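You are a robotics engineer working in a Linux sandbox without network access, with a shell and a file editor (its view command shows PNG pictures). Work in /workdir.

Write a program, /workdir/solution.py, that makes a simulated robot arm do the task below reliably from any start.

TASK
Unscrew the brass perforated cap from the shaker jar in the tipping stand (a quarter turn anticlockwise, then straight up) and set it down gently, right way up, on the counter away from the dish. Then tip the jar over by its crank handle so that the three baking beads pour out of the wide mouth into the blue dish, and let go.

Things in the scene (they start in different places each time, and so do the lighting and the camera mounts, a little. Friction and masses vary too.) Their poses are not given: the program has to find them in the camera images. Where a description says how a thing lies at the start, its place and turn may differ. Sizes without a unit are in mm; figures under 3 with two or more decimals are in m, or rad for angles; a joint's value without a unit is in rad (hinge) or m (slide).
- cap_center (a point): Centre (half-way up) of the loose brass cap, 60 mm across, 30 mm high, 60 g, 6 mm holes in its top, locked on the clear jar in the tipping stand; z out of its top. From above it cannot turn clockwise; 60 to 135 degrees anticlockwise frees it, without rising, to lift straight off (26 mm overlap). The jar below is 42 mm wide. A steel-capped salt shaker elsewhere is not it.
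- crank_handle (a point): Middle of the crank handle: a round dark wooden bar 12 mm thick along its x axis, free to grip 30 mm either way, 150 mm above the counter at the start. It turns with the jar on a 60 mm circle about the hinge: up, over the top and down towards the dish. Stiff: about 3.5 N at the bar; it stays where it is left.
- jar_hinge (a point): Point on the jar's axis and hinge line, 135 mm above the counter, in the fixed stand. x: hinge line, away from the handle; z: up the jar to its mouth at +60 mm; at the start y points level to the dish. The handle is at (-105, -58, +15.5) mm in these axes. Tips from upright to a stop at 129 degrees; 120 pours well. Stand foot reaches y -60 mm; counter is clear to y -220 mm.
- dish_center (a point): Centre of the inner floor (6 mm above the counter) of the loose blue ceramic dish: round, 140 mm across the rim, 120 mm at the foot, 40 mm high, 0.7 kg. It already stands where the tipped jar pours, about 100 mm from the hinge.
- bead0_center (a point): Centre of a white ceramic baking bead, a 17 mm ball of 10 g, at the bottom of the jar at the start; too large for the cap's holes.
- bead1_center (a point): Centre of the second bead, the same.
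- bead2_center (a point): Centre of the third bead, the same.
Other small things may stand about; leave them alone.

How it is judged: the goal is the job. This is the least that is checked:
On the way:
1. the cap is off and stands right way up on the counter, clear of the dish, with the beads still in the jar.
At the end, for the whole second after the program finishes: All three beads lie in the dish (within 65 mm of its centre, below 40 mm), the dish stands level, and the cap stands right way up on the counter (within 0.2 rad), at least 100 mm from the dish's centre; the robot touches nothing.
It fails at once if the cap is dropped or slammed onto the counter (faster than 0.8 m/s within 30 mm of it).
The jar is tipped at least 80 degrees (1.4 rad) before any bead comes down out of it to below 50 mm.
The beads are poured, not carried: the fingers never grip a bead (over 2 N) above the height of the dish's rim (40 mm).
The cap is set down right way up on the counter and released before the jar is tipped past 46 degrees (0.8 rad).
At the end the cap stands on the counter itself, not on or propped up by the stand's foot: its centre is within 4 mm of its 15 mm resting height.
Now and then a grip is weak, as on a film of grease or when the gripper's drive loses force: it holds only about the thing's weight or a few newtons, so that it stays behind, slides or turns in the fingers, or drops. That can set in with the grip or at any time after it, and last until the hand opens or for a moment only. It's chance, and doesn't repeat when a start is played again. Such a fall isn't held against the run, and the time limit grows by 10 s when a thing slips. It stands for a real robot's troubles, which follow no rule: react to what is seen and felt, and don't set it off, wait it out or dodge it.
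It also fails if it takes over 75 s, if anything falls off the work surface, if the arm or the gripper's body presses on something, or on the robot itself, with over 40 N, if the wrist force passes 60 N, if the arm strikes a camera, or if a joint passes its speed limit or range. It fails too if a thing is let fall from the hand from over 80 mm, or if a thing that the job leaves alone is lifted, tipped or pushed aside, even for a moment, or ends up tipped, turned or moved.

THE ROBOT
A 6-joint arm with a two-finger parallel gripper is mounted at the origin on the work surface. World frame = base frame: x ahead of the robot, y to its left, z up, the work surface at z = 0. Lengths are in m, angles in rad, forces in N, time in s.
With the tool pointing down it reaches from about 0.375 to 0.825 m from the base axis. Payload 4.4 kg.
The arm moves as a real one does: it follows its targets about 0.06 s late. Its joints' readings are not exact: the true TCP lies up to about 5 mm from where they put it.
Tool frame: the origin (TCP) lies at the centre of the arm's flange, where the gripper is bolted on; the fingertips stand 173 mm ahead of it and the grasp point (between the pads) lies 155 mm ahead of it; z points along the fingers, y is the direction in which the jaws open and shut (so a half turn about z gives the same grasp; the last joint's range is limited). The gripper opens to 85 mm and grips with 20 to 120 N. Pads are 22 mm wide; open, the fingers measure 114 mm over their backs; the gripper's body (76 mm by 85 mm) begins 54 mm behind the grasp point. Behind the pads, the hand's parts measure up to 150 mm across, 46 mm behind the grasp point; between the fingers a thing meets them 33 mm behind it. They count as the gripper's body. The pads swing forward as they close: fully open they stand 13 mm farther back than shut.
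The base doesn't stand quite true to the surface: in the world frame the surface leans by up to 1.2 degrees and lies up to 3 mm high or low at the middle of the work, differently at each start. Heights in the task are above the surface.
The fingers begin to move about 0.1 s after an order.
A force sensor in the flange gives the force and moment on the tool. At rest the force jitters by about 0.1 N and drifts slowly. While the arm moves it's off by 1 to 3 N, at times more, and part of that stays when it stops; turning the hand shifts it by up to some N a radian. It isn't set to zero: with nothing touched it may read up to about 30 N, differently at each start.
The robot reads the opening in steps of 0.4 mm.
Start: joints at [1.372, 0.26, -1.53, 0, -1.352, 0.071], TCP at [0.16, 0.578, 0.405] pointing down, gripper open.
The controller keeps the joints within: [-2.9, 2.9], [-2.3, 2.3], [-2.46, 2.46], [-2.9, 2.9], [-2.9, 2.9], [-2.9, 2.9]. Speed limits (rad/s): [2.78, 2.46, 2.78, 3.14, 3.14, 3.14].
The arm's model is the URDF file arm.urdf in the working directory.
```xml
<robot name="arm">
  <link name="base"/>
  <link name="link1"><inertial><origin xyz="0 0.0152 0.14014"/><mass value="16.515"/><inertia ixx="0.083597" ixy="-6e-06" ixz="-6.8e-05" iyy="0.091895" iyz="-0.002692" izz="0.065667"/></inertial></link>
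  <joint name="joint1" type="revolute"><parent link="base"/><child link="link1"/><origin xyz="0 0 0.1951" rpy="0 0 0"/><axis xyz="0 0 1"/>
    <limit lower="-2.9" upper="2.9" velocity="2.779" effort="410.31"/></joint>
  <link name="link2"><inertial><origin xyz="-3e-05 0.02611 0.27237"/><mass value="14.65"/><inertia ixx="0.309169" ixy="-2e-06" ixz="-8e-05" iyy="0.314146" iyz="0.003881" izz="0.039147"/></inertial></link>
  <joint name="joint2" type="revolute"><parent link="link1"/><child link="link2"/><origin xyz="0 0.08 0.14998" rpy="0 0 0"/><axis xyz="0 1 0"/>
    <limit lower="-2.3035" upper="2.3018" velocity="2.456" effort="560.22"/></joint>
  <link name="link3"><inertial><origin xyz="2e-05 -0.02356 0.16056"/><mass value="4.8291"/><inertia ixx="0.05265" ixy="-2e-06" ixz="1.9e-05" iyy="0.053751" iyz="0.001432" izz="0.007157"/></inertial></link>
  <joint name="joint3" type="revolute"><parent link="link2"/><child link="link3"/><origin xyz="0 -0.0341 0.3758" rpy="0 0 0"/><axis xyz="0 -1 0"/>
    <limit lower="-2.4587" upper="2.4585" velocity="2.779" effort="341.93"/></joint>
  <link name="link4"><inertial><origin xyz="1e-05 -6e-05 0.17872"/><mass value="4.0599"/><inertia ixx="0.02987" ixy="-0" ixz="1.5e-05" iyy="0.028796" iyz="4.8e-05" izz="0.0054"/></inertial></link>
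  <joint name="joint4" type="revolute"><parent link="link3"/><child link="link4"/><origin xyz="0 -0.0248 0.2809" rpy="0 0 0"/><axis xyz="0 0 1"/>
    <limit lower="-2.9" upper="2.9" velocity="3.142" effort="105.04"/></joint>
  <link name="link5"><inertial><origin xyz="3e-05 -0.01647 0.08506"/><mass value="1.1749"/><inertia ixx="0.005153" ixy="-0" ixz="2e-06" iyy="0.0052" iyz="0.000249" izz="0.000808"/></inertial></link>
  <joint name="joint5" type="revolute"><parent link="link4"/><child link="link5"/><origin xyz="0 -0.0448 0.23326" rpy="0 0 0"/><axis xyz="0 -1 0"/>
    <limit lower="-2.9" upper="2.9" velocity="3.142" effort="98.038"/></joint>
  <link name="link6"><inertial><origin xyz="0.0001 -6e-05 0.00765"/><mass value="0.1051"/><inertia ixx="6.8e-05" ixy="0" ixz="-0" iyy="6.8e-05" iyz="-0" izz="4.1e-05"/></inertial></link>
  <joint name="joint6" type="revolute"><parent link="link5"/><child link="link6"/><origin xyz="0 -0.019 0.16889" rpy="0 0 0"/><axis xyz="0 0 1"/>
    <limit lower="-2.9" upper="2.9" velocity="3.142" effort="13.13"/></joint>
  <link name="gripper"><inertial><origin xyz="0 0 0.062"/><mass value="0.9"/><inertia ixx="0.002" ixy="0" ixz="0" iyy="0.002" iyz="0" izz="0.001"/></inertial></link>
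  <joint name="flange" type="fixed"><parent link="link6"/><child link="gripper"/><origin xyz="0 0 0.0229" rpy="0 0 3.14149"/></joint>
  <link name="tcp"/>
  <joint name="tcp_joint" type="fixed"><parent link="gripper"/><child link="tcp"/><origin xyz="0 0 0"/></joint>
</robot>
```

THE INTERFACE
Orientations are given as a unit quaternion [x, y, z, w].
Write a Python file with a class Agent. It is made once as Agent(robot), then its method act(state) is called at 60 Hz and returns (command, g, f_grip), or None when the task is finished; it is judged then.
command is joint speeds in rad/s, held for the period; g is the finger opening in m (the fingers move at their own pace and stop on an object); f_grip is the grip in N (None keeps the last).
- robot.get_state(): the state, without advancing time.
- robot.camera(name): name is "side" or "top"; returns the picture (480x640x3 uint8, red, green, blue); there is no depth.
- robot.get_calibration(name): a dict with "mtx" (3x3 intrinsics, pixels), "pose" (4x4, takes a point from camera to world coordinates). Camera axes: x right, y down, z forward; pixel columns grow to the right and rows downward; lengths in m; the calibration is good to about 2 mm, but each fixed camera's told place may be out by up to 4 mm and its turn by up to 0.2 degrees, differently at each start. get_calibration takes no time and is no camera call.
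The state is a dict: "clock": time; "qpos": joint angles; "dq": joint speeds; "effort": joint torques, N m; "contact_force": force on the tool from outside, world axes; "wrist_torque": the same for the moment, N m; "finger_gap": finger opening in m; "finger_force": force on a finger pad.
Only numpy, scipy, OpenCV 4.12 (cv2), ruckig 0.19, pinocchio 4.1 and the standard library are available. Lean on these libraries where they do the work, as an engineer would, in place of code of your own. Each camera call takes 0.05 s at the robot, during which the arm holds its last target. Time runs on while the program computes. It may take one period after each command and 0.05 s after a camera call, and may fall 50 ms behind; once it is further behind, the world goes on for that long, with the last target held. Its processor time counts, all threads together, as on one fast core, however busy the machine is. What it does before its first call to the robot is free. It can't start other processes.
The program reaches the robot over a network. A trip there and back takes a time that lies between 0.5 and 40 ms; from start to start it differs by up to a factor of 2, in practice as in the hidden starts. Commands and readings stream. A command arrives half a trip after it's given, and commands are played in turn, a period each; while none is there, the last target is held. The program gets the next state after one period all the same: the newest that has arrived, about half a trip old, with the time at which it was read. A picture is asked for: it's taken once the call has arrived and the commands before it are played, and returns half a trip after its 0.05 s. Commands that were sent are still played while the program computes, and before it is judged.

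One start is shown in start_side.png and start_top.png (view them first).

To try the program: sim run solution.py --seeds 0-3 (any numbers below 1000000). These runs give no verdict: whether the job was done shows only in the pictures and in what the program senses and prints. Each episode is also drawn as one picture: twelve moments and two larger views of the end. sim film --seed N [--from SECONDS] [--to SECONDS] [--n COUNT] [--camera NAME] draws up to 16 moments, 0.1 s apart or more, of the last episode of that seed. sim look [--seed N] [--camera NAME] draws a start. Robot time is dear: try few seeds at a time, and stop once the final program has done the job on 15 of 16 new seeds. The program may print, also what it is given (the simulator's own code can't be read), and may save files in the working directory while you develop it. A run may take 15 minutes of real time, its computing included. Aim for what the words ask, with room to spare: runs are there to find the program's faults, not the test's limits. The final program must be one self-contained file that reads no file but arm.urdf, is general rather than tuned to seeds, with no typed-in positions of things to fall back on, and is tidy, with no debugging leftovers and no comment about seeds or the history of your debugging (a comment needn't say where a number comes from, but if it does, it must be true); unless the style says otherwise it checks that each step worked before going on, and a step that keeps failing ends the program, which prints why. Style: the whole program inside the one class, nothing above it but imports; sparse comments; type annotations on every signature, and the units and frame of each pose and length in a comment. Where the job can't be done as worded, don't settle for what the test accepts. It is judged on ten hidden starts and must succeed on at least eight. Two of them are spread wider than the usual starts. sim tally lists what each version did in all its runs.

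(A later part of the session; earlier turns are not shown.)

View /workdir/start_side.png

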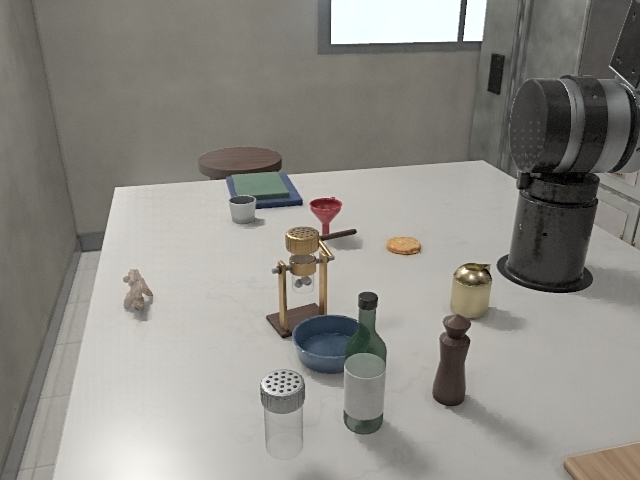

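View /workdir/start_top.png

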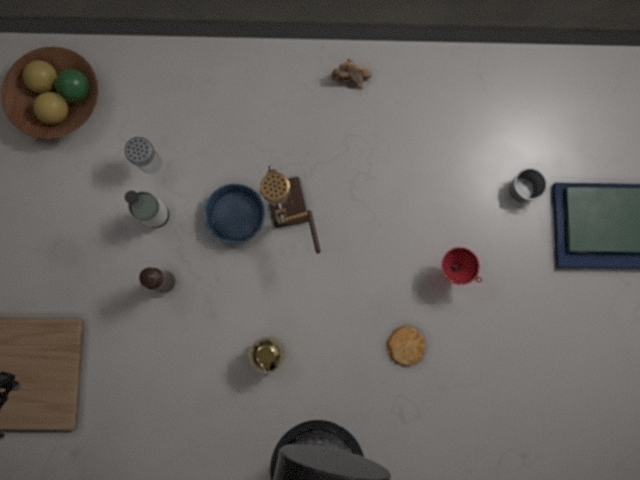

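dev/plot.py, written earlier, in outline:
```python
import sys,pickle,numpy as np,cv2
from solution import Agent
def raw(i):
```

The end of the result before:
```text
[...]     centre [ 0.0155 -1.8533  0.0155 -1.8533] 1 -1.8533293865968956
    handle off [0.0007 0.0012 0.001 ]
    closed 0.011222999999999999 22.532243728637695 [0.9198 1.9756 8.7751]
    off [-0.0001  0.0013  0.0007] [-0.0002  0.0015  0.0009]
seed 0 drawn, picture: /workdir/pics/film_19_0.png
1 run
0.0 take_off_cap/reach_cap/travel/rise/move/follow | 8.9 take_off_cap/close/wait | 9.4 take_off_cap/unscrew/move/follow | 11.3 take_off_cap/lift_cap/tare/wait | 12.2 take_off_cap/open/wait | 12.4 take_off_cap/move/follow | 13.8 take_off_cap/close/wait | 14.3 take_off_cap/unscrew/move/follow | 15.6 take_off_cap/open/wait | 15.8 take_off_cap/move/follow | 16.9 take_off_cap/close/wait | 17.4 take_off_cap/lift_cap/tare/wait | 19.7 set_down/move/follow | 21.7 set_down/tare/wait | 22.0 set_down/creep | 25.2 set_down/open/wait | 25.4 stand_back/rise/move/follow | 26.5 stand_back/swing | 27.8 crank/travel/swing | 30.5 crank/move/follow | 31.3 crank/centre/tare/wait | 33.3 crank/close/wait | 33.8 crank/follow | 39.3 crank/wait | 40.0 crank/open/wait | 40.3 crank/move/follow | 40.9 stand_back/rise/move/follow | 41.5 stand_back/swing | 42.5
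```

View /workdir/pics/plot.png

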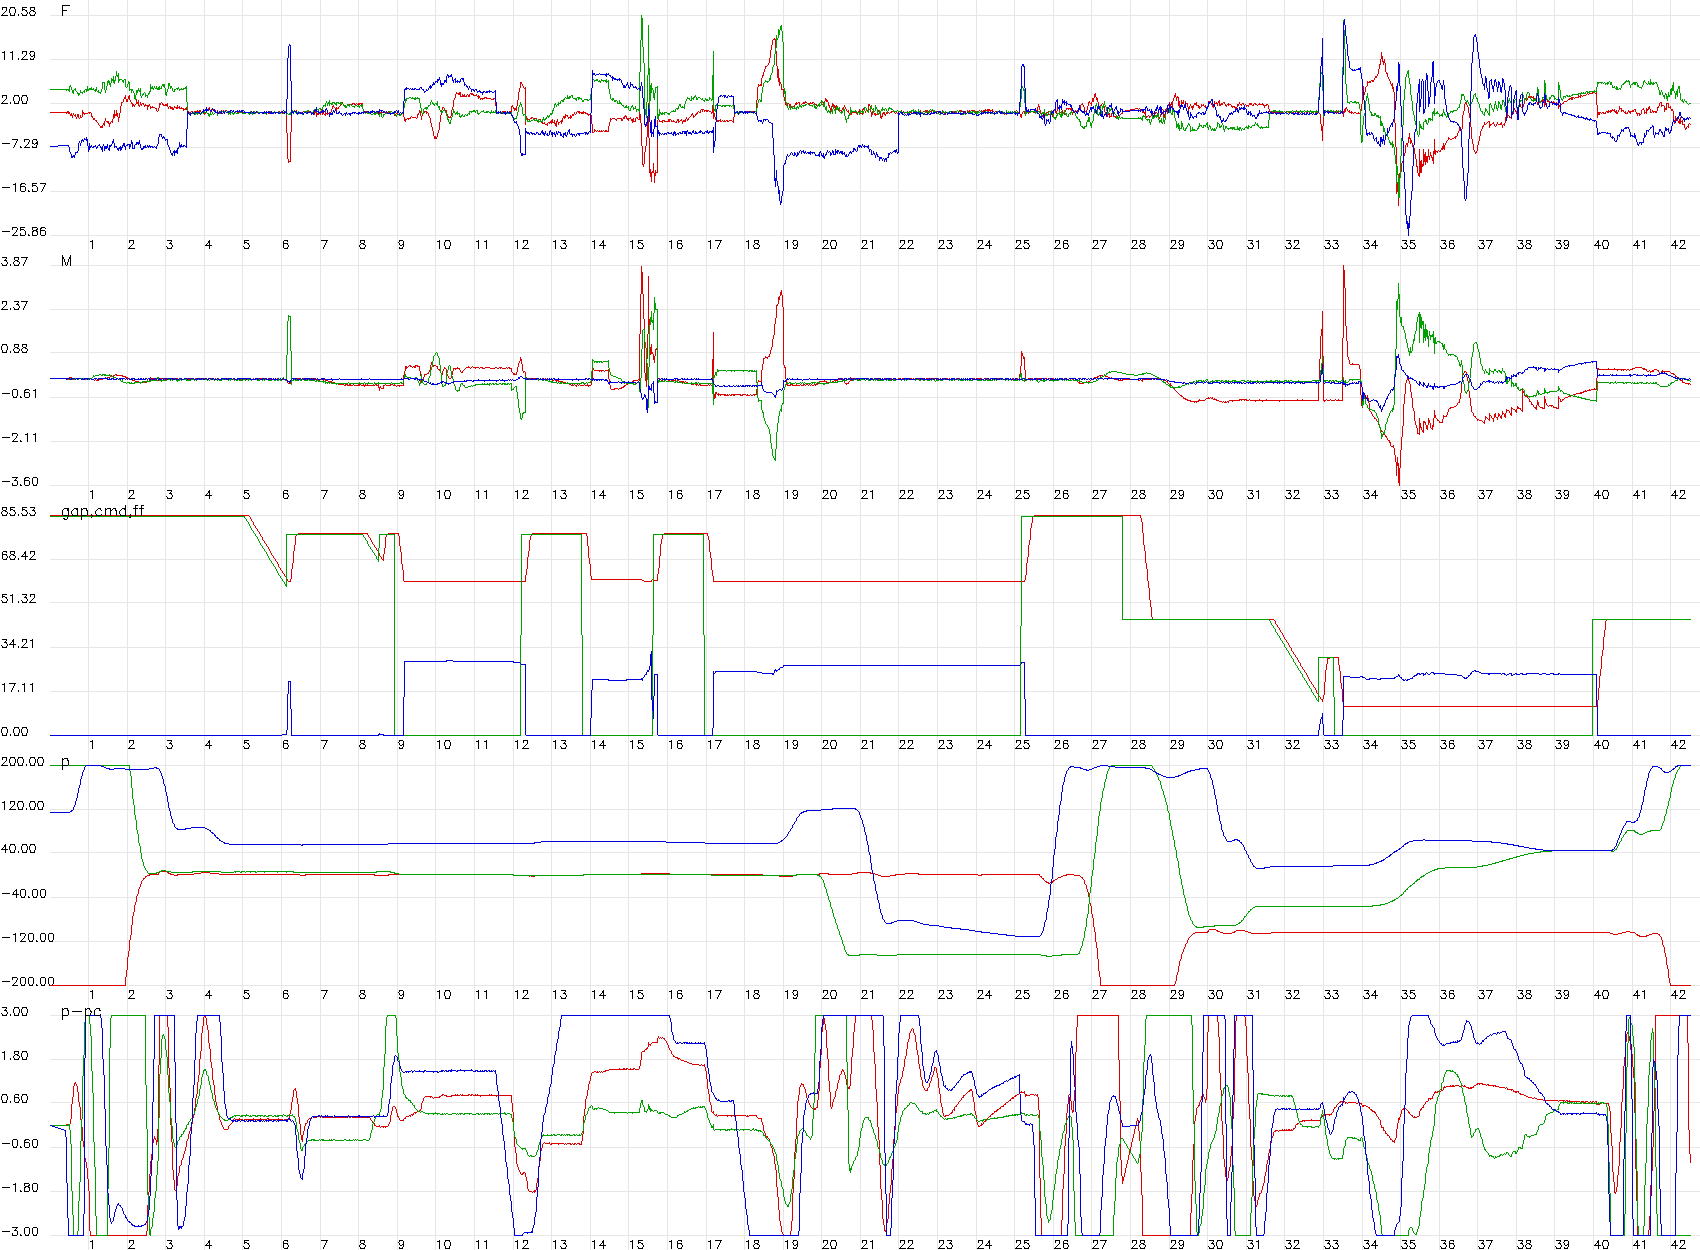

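View /workdir/pics/film_19_0.png

```bash
cd /workdir; cat > dev/dump.py <<'E'
import sys; sys.path.insert(0,'dev')
from plot import *
np.set_printoptions(precision=1,suppress=True,linewidth=200,formatter={'float':'{:6.1f}'.format})
L,D=load(sys.argv[1]); q=np.array([r[0]['qpos'] for r in L['rows']]); e=np.array([r[0]['effort'] for r in L['rows']])
for w in sys.argv[2:]:
  a,b,st=map(float,w.split(','))
  for i in np.nonzero((D['t']>a)&(D['t']<b))[0][::int(st)]: print('%.2f'%D['t'][i],D['F'][i],'Mz %.2f %.1f %.1f'%(D['M'][i][2],D['gap'][i],D['ff'][i]),D['p'][i],D['pc'][i],(q[i]-D['q'][i])[:5]*1e3,e[i][:3])
  print()
E
python3 dev/dump.py 0 11.4,12.4,4 14.9,15.6,3 17.5,19.2,5 24.8,25.3,2 33.8,36,8
```

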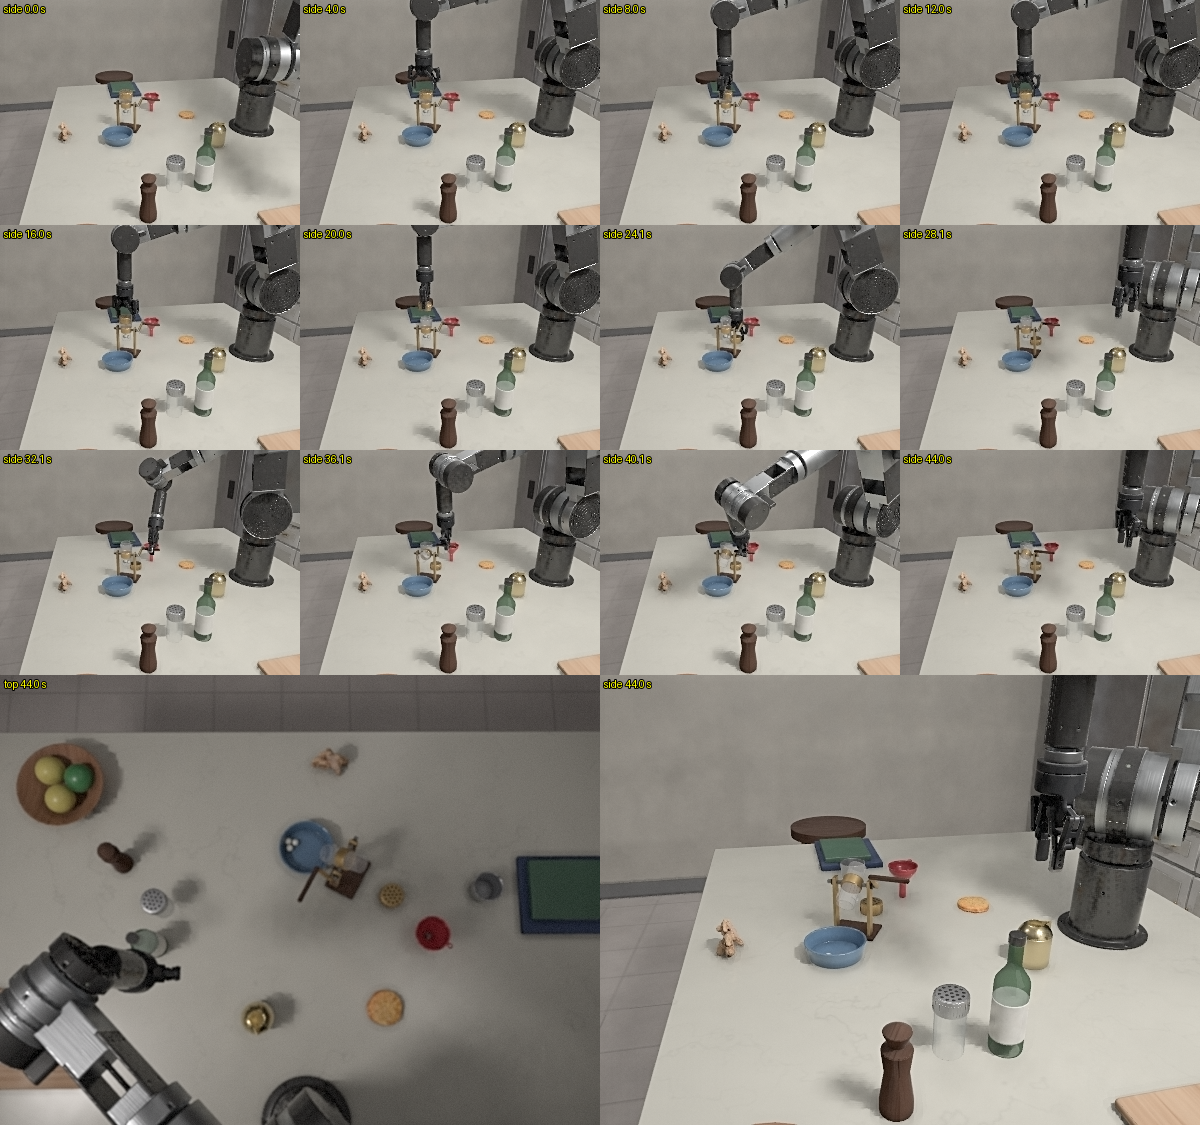

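```text
11.42 [   3.0   -0.2    4.4] Mz -0.10 59.6 28.5 [   0.8    0.3   57.5] [  -0.0    0.0   56.0] [  -0.1   -1.6    1.0    0.1    0.4] [ -21.0  -62.8    3.2]
11.48 [   2.9    0.1    4.2] Mz -0.10 59.6 28.5 [   0.8    0.3   57.5] [  -0.0    0.0   56.0] [  -0.1   -1.6    1.0    0.1    0.4] [ -20.8  -60.5    2.6]
11.55 [   3.0    0.3    4.5] Mz -0.10 59.6 28.5 [   0.8    0.3   57.5] [  -0.0    0.0   56.0] [  -0.1   -1.6    1.0    0.1    0.4] [ -20.5  -58.1    2.0]
11.62 [  -0.1   -0.1   -0.3] Mz -0.11 59.6 28.5 [   0.8    0.3   57.5] [  -0.0    0.0   56.6] [  -0.1   -1.1    0.4    0.1    1.5] [ -20.4  -59.1    3.3]
11.68 [   0.1    0.1    0.1] Mz -0.09 59.6 28.5 [   0.8    0.3   57.5] [  -0.0    0.0   57.2] [  -0.1   -0.6   -0.2    0.1    2.6] [ -20.1  -62.4    6.5]
11.75 [   0.2   -0.2   -0.0] Mz -0.10 59.6 28.5 [   0.8    0.3   57.5] [  -0.0    0.0   57.8] [  -0.1   -0.1   -0.8    0.1    3.7] [ -19.9  -65.7   10.1]
11.82 [   0.2   -0.1   -0.3] Mz -0.10 59.6 28.5 [   0.8    0.3   57.5] [  -0.0    0.0   58.4] [  -0.1    0.3   -1.4    0.1    4.7] [ -19.8  -69.9   14.4]
11.88 [  -0.1   -0.1   -0.1] Mz -0.07 59.6 28.5 [   0.8    0.3   57.5] [  -0.0    0.0   59.0] [  -0.1    0.9   -2.0    0.1    5.8] [ -19.6  -75.1   19.5]
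11.95 [   0.1   -0.1   -0.3] Mz -0.11 59.6 28.5 [   0.8    0.3   57.5] [  -0.0    0.0   59.6] [  -0.1    1.3   -2.6    0.1    6.9] [ -19.4  -81.3   25.4]
12.02 [   0.9   -1.4   -1.7] Mz -0.10 59.6 28.3 [  -0.1   -0.1   57.5] [  -0.0    0.0   60.2] [  -0.1    1.8   -3.3    0.1    5.3] [ -19.1  -88.5   32.1]
12.08 [   0.5   -1.2   -2.0] Mz -0.07 59.6 28.3 [  -0.8   -0.4   57.5] [  -0.0    0.0   60.8] [  -0.2    2.3   -3.9    0.1    3.9] [ -18.9  -96.8   39.6]
12.15 [   3.9    0.9   -2.9] Mz -0.01 59.6 28.3 [  -1.2   -0.6   57.5] [  -0.0    0.0   61.4] [  -0.1    2.8   -4.5    0.1    3.9] [ -18.7 -105.9   47.9]
12.22 [   6.4    1.7   -9.1] Mz 0.04 59.6 27.6 [  -1.4   -0.6   57.6] [  -0.0    0.0   60.8] [  -0.1    2.0   -3.9    0.1    2.3] [ -18.6 -102.7   52.0]
12.28 [   5.3   -0.6   -8.9] Mz -0.03 59.6 27.5 [  -1.3   -0.6   57.8] [  -0.0    0.0   60.8] [  -0.1    1.7   -3.9    0.0    2.2] [ -18.6  -96.0   47.2]
12.35 [  -0.8   -1.2   -4.3] Mz -0.07 63.1 0.0 [  -1.5   -0.7   57.9] [  -0.0    0.0   60.8] [  -0.1    1.6   -3.9    0.1    1.8] [ -18.6  -98.7   48.4]

14.92 [  -0.7    1.1    5.4] Mz -0.17 60.4 21.4 [   1.5    0.4   60.5] [  -0.0    0.1   56.0] [  -0.2   -4.5    3.4   -0.5   -2.5] [ -16.0  -25.4   20.1]
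14.97 [  -1.3    1.1    6.2] Mz -0.18 60.4 21.4 [   1.5    0.4   60.5] [  -0.0    0.1   56.0] [  -0.3   -4.5    3.4   -0.5   -2.5] [ -16.0  -25.5   20.1]
15.02 [  -1.2    0.4    5.1] Mz -0.16 60.4 21.4 [   1.5    0.4   60.5] [  -0.0    0.1   56.0] [  -0.2   -4.5    3.4   -0.4   -2.5] [ -16.0  -25.4   20.1]
15.07 [  -1.6    1.2    6.0] Mz -0.16 60.4 21.4 [   1.5    0.4   60.5] [  -0.0    0.1   56.0] [  -0.2   -4.5    3.4   -0.4   -2.5] [ -16.0  -25.5   20.1]
15.12 [  -1.3    1.1    5.5] Mz -0.17 60.4 21.5 [   1.5    0.4   60.5] [  -0.0    0.1   56.0] [  -0.2   -4.5    3.4   -0.4   -2.5] [ -16.0  -25.5   20.1]
15.17 [  -1.9    0.9    5.5] Mz -0.18 60.4 21.5 [   1.5    0.4   60.5] [  -0.0    0.1   56.0] [  -0.2   -4.5    3.4   -0.4   -2.5] [ -16.0  -25.4   20.1]
15.22 [  -1.3    0.6    4.8] Mz -0.16 60.4 21.5 [   1.5    0.4   60.5] [  -0.0    0.1   56.0] [  -0.2   -4.5    3.4   -0.4   -2.5] [ -16.0  -25.5   20.1]
15.27 [  -1.5    0.3    5.0] Mz -0.18 60.4 21.5 [   1.5    0.4   60.5] [  -0.0    0.1   56.0] [  -0.2   -4.5    3.4   -0.4   -2.5] [ -16.0  -25.5   20.0]
15.32 [  -3.5   18.9    6.3] Mz -0.60 60.4 21.9 [   1.8    0.8   60.5] [  -0.0    0.1   56.0] [  -0.2   -4.6    3.4   -0.1   -1.3] [ -15.9  -25.4   20.1]
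15.37 [ -10.6   15.8    4.1] Mz -0.73 60.0 21.9 [   1.9    0.8   60.5] [  -0.1    0.2   56.0] [  -0.4   -4.5    3.4   -0.0   -0.9] [ -14.5  -25.1   20.3]
15.42 [  -9.4    1.6   -2.0] Mz -0.56 59.6 23.2 [   1.9    0.6   60.4] [  -0.1    0.3   56.0] [  -0.6   -4.4    3.4   -0.3   -1.0] [ -13.4  -25.9   19.8]
15.47 [  -5.4    1.0   -2.8] Mz -1.03 59.6 24.0 [   1.9    0.6   60.4] [  -0.2    0.3   56.0] [  -0.6   -4.4    3.5   -0.3   -0.9] [ -13.5  -26.6   19.4]
15.52 [   1.9   18.3    1.5] Mz -0.55 59.6 24.8 [   2.1    0.9   60.5] [  -0.2    0.3   56.0] [  -0.6   -4.5    3.5   -0.1   -0.4] [ -13.7  -26.5   19.3]
15.57 [ -12.5    5.5   -4.2] Mz -0.40 59.6 30.0 [   2.0    0.8   60.4] [  -0.2    0.3   56.0] [  -0.7   -4.3    3.5   -0.2   -0.6] [ -13.0  -27.8   19.4]

17.52 [  -1.9    1.4    3.6] Mz -0.30 59.6 24.7 [   0.3   -0.1   56.6] [   0.0   -0.0   56.0] [  -0.1   -0.7    0.4   -0.4   -0.4] [ -10.7  -25.3   10.0]
17.60 [  -1.7    1.2    3.4] Mz -0.30 59.6 24.7 [   0.3   -0.1   56.7] [   0.0   -0.0   56.0] [  -0.1   -0.7    0.4   -0.5   -0.4] [ -10.7  -25.4   10.0]
17.68 [  -2.0    1.4    3.5] Mz -0.29 59.6 24.7 [   0.3   -0.1   56.7] [   0.0   -0.0   56.0] [  -0.1   -0.7    0.4   -0.4   -0.3] [ -10.7  -25.3   10.0]
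17.77 [  -0.0   -0.2    0.0] Mz -0.30 59.6 24.7 [   0.3   -0.1   56.7] [  -0.0   -0.0   56.5] [  -0.1   -0.3   -0.1   -0.4    0.5] [ -10.7  -27.1   10.9]
17.85 [  -0.0    0.0   -0.3] Mz -0.28 59.6 24.7 [   0.3   -0.1   56.7] [  -0.0   -0.0   57.2] [  -0.1    0.3   -0.8   -0.4    1.8] [ -10.7  -33.7   15.2]
17.93 [   0.1    0.1    0.2] Mz -0.29 59.6 24.7 [   0.3   -0.1   56.7] [  -0.0   -0.0   58.0] [  -0.1    0.9   -1.6   -0.4    3.2] [ -10.7  -38.8   18.9]
18.02 [  -0.1   -0.1   -0.2] Mz -0.29 59.6 24.7 [   0.3   -0.1   56.7] [  -0.0   -0.0   58.7] [  -0.1    1.5   -2.3   -0.4    4.6] [ -10.7  -43.7   22.7]
18.10 [   0.3   -0.0   -0.1] Mz -0.28 59.6 24.7 [   0.2   -0.1   56.7] [  -0.0   -0.0   59.5] [  -0.1    2.1   -3.1   -0.4    5.9] [ -10.7  -48.5   26.4]
18.18 [   0.2   -0.0   -0.1] Mz -0.30 59.6 24.7 [   0.3   -0.1   56.7] [  -0.0   -0.0   60.2] [  -0.1    2.7   -3.8   -0.5    7.3] [ -10.7  -53.4   30.1]
18.27 [  -0.0    0.1   -0.1] Mz -0.30 59.6 24.7 [   0.3   -0.1   56.7] [  -0.0   -0.0   61.0] [  -0.1    3.3   -4.6   -0.5    8.7] [ -10.7  -58.2   33.8]
18.35 [   5.9    2.4   -2.0] Mz -0.28 59.6 24.4 [   0.2   -0.2   56.7] [  -0.0   -0.0   61.7] [  -0.1    3.9   -5.4   -0.4    9.8] [ -10.7  -62.9   37.6]
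18.43 [   5.7    2.3   -1.7] Mz -0.27 59.6 24.4 [   0.2   -0.2   56.7] [  -0.0   -0.0   62.5] [  -0.1    4.5   -6.1   -0.5   11.1] [ -10.7  -67.7   41.4]
18.52 [   8.8    6.4   -1.5] Mz -0.47 59.6 23.8 [  -0.2   -0.3   56.7] [   0.0    0.0   63.1] [  -0.1    5.0   -6.8   -0.4   11.1] [ -10.7  -72.5   45.1]
18.60 [   9.9    6.4   -1.5] Mz -0.50 59.6 23.8 [  -0.3   -0.3   56.7] [   0.1    0.1   63.3] [  -0.1    4.9   -7.3   -0.4   11.3] [ -10.5  -70.3   47.0]
18.68 [  12.4    7.5   -2.0] Mz -0.51 59.6 23.8 [  -0.4   -0.4   56.7] [   0.2    0.1   64.5] [  -0.2    5.6   -8.9   -0.4   13.3] [ -10.4  -75.0   53.1]
18.77 [  15.6   10.4  -10.7] Mz -0.60 59.6 24.2 [  -0.6   -0.5   56.9] [   0.3    0.2   67.1] [  -0.2    7.3  -11.6   -0.3   16.8] [ -10.2  -88.3   60.4]
18.85 [   8.1   15.3  -15.0] Mz -0.48 59.6 25.2 [  -1.4   -0.7   58.0] [   0.4    0.3   71.1] [  -0.2   10.0  -14.1   -0.2   18.5] [  -9.6 -110.4   65.0]
18.93 [   6.2   18.0  -19.5] Mz -0.39 59.6 26.2 [  -2.2   -1.0   60.4] [   0.5    0.5   76.4] [  -0.4   13.0  -16.2   -0.1   19.6] [  -8.4 -123.9   68.7]
19.02 [   4.1    6.6  -11.4] Mz -0.11 59.6 27.2 [  -2.6   -1.3   65.0] [   0.5    0.6   82.7] [  -0.6   14.6  -17.6   -0.4   20.3] [  -7.0 -122.5   69.7]
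19.10 [   1.9    1.3   -9.0] Mz -0.05 59.6 27.1 [  -3.1   -1.6   71.5] [   0.5    0.6   89.5] [  -0.7   14.6  -18.1   -0.4   18.5] [  -7.0 -120.6   73.2]
19.18 [   1.2    0.6   -8.8] Mz -0.08 59.6 27.1 [  -2.8   -1.5   80.3] [   0.5    0.6   96.3] [  -0.7   12.6  -16.4   -0.4   15.8] [  -5.8 -119.2   75.1]

24.82 [  -0.2   -0.1   -0.3] Mz -0.04 59.6 27.1 [   0.6 -144.8 -109.3] [  -0.0 -145.0 -110.5] [   0.4   -1.4    0.8   -0.4   -1.1] [  -5.1  -30.7    4.7]
24.85 [   0.1   -0.1   -0.2] Mz -0.06 59.6 27.1 [   0.6 -144.8 -109.6] [  -0.0 -145.0 -110.8] [   0.4   -1.4    0.8   -0.4   -1.0] [  -5.4  -30.7    4.4]
24.88 [   0.0    0.1    0.0] Mz -0.04 59.6 27.1 [   0.7 -144.7 -109.9] [  -0.0 -145.0 -111.1] [   0.4   -1.4    0.9   -0.4   -1.0] [  -5.8  -30.7    4.0]
24.92 [   0.0   -0.0   -0.2] Mz -0.06 59.6 27.1 [   0.7 -144.8 -110.1] [  -0.0 -145.0 -111.4] [   0.4   -1.5    0.9   -0.4   -1.0] [  -6.0  -30.7    3.6]
24.95 [   0.3    0.0   -0.3] Mz -0.05 59.6 27.1 [   0.7 -144.7 -110.4] [  -0.0 -145.0 -111.7] [   0.4   -1.5    1.0   -0.4   -1.0] [  -6.4  -30.7    3.2]
24.98 [   0.2   -0.1   -0.1] Mz -0.05 59.6 27.1 [   0.8 -144.7 -110.7] [  -0.0 -145.0 -112.0] [   0.4   -1.5    1.0   -0.4   -1.0] [  -6.7  -30.8    2.7]
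25.02 [   0.2    0.0   -0.1] Mz -0.05 59.6 27.1 [   0.8 -144.7 -111.0] [  -0.0 -145.0 -112.3] [   0.4   -1.5    1.0   -0.4   -1.0] [  -7.0  -30.8    2.2]
25.05 [   0.4   -0.0   -0.3] Mz -0.05 59.6 27.1 [   0.8 -144.7 -111.3] [  -0.0 -145.0 -112.6] [   0.4   -1.4    1.1   -0.4   -1.1] [  -7.3  -30.8    1.8]
25.08 [   0.0    0.2   -0.6] Mz -0.05 59.6 27.1 [   0.8 -144.7 -111.6] [  -0.0 -145.0 -112.9] [   0.4   -1.5    1.1   -0.4   -1.0] [  -7.6  -30.8    1.2]
25.12 [   0.3   -0.3   -0.2] Mz -0.05 59.6 27.1 [   0.9 -144.7 -111.8] [  -0.0 -145.0 -113.2] [   0.4   -1.5    1.2   -0.4   -1.0] [  -7.9  -30.8    0.7]
25.15 [  -0.6    2.0    3.4] Mz -0.05 59.6 27.5 [   0.9 -144.7 -112.1] [  -0.0 -145.0 -112.4] [   0.4    0.2    1.1   -0.4    0.7] [  -8.2  -30.7    0.1]
25.18 [  -0.7    6.0    9.5] Mz -0.05 59.6 28.1 [   0.9 -144.7 -112.3] [  -0.0 -145.0 -112.4] [   0.5    0.6    1.1   -0.4    1.1] [  -8.5  -47.4    0.2]
25.22 [   0.2    5.1   10.1] Mz -0.03 59.6 28.2 [   0.9 -144.7 -112.4] [  -0.0 -145.0 -112.4] [   0.4    0.7    1.1   -0.4    1.1] [  -8.6  -44.6    0.2]
25.25 [   0.2    4.9    9.8] Mz -0.02 59.6 28.1 [   0.9 -144.7 -112.4] [  -0.0 -145.0 -112.4] [   0.4    0.7    1.1   -0.4    1.1] [  -8.6  -42.5    0.2]
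25.28 [  -0.5   -0.5    0.8] Mz -0.05 60.8 0.0 [   0.8 -144.7 -112.4] [  -0.0 -145.0 -112.4] [   0.4    0.8    1.0   -0.4    1.0] [  -8.6  -41.4    0.2]

33.82 [  -0.0    2.2    9.0] Mz -0.18 11.2 22.5 [-104.4  -56.9   17.4] [-105.0  -56.6   16.5] [  -2.0   -1.7   -0.4    2.1    0.1] [  17.6  -69.8   47.5]
33.95 [   0.0   -0.0    9.5] Mz -0.17 11.2 22.6 [-104.4  -56.9   17.4] [-105.0  -56.5   16.9] [  -4.1    0.1   -0.4    5.1   -0.6] [  25.2  -81.9   47.4]
34.08 [   4.9    0.5   -0.2] Mz -0.61 11.2 22.0 [-104.5  -56.9   17.6] [-105.0  -56.2   18.1] [  -8.8    4.2   -0.3   11.5   -2.3] [  33.7  -96.2   47.3]
34.22 [   6.2   -0.1   -4.7] Mz -0.80 11.2 21.8 [-104.5  -56.6   18.4] [-104.9  -55.4   20.3] [ -13.6    8.6   -0.3   17.2   -3.2] [  34.3 -106.3   47.8]
34.35 [   7.6   -0.2   -5.5] Mz -0.79 11.2 21.8 [-104.5  -55.9   21.0] [-104.9  -54.1   23.9] [ -19.9   11.5   -0.9   25.0   -4.3] [  40.3 -103.2   50.5]
34.48 [  10.0   -2.7   -5.2] Mz -0.96 11.2 22.0 [-104.7  -54.5   24.8] [-104.8  -51.9   28.6] [ -26.8   12.0   -3.2   33.6   -3.8] [  44.4  -91.8   60.8]
34.62 [   9.1   -4.2   -5.5] Mz -0.80 11.2 21.9 [-104.9  -52.3   30.1] [-104.7  -48.6   34.2] [ -33.5    9.5   -5.9   41.4   -2.6] [  47.5  -74.1   62.3]
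34.75 [   6.4   -6.3   -3.0] Mz -0.47 11.2 22.0 [-105.0  -48.6   36.8] [-104.6  -44.0   40.3] [ -38.8    4.5   -8.4   47.7   -0.7] [  47.5  -55.0   65.3]
34.88 [  -9.8  -12.1    3.8] Mz 0.38 11.2 22.6 [-104.9  -43.5   43.5] [-104.6  -38.1   46.2] [ -42.0   -2.7  -11.8   51.1    4.1] [  45.2  -36.0   70.9]
35.02 [ -12.4   -8.7    0.6] Mz 0.38 11.2 22.3 [-104.5  -36.9   49.5] [-104.8  -31.3   51.6] [ -42.3  -10.8  -16.2   51.4   12.9] [  39.7   -2.5   79.7]
35.15 [  -6.6    7.6  -23.3] Mz 0.07 11.2 21.3 [-104.5  -27.0   57.2] [-104.9  -23.5   55.6] [ -39.3  -24.2  -19.9   52.8   18.9] [  25.1   56.5   85.2]
35.28 [  -6.0    3.3  -17.7] Mz -0.05 11.2 22.0 [-104.8  -18.2   61.1] [-105.0  -15.4   58.2] [ -34.2  -30.7  -22.0   46.6   22.9] [  20.2   38.6   84.8]
35.42 [ -11.5   -3.6    1.6] Mz -0.16 11.2 23.6 [-104.9  -10.9   62.8] [-105.1   -8.0   59.7] [ -28.8  -30.7  -21.0   37.5   22.5] [  20.2   12.1   75.6]
35.55 [ -10.2   -2.9    6.3] Mz -0.25 11.2 23.9 [-104.8   -3.6   63.6] [-105.3   -1.5   60.4] [ -22.9  -28.5  -18.4   29.9   21.2] [  17.0   -2.8   69.1]
35.68 [ -10.4   -2.1    8.2] Mz -0.33 11.2 24.1 [-104.8    2.6   63.5] [-105.4    3.8   60.5] [ -16.9  -24.9  -15.4   22.3   19.0] [  14.6  -16.5   65.1]
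35.82 [  -9.9   -1.6    7.9] Mz -0.31 11.2 24.2 [-104.8    7.3   62.9] [-105.5    7.6   60.2] [ -11.4  -19.8  -11.6   15.6   15.4] [  13.7  -30.8   61.3]
35.95 [  -8.4    0.3    6.4] Mz -0.30 11.2 24.1 [-104.7   10.6   62.3] [-105.6   10.0   60.0] [  -6.6  -14.4   -7.6   10.3   11.9] [  13.1  -39.1   58.4]
```

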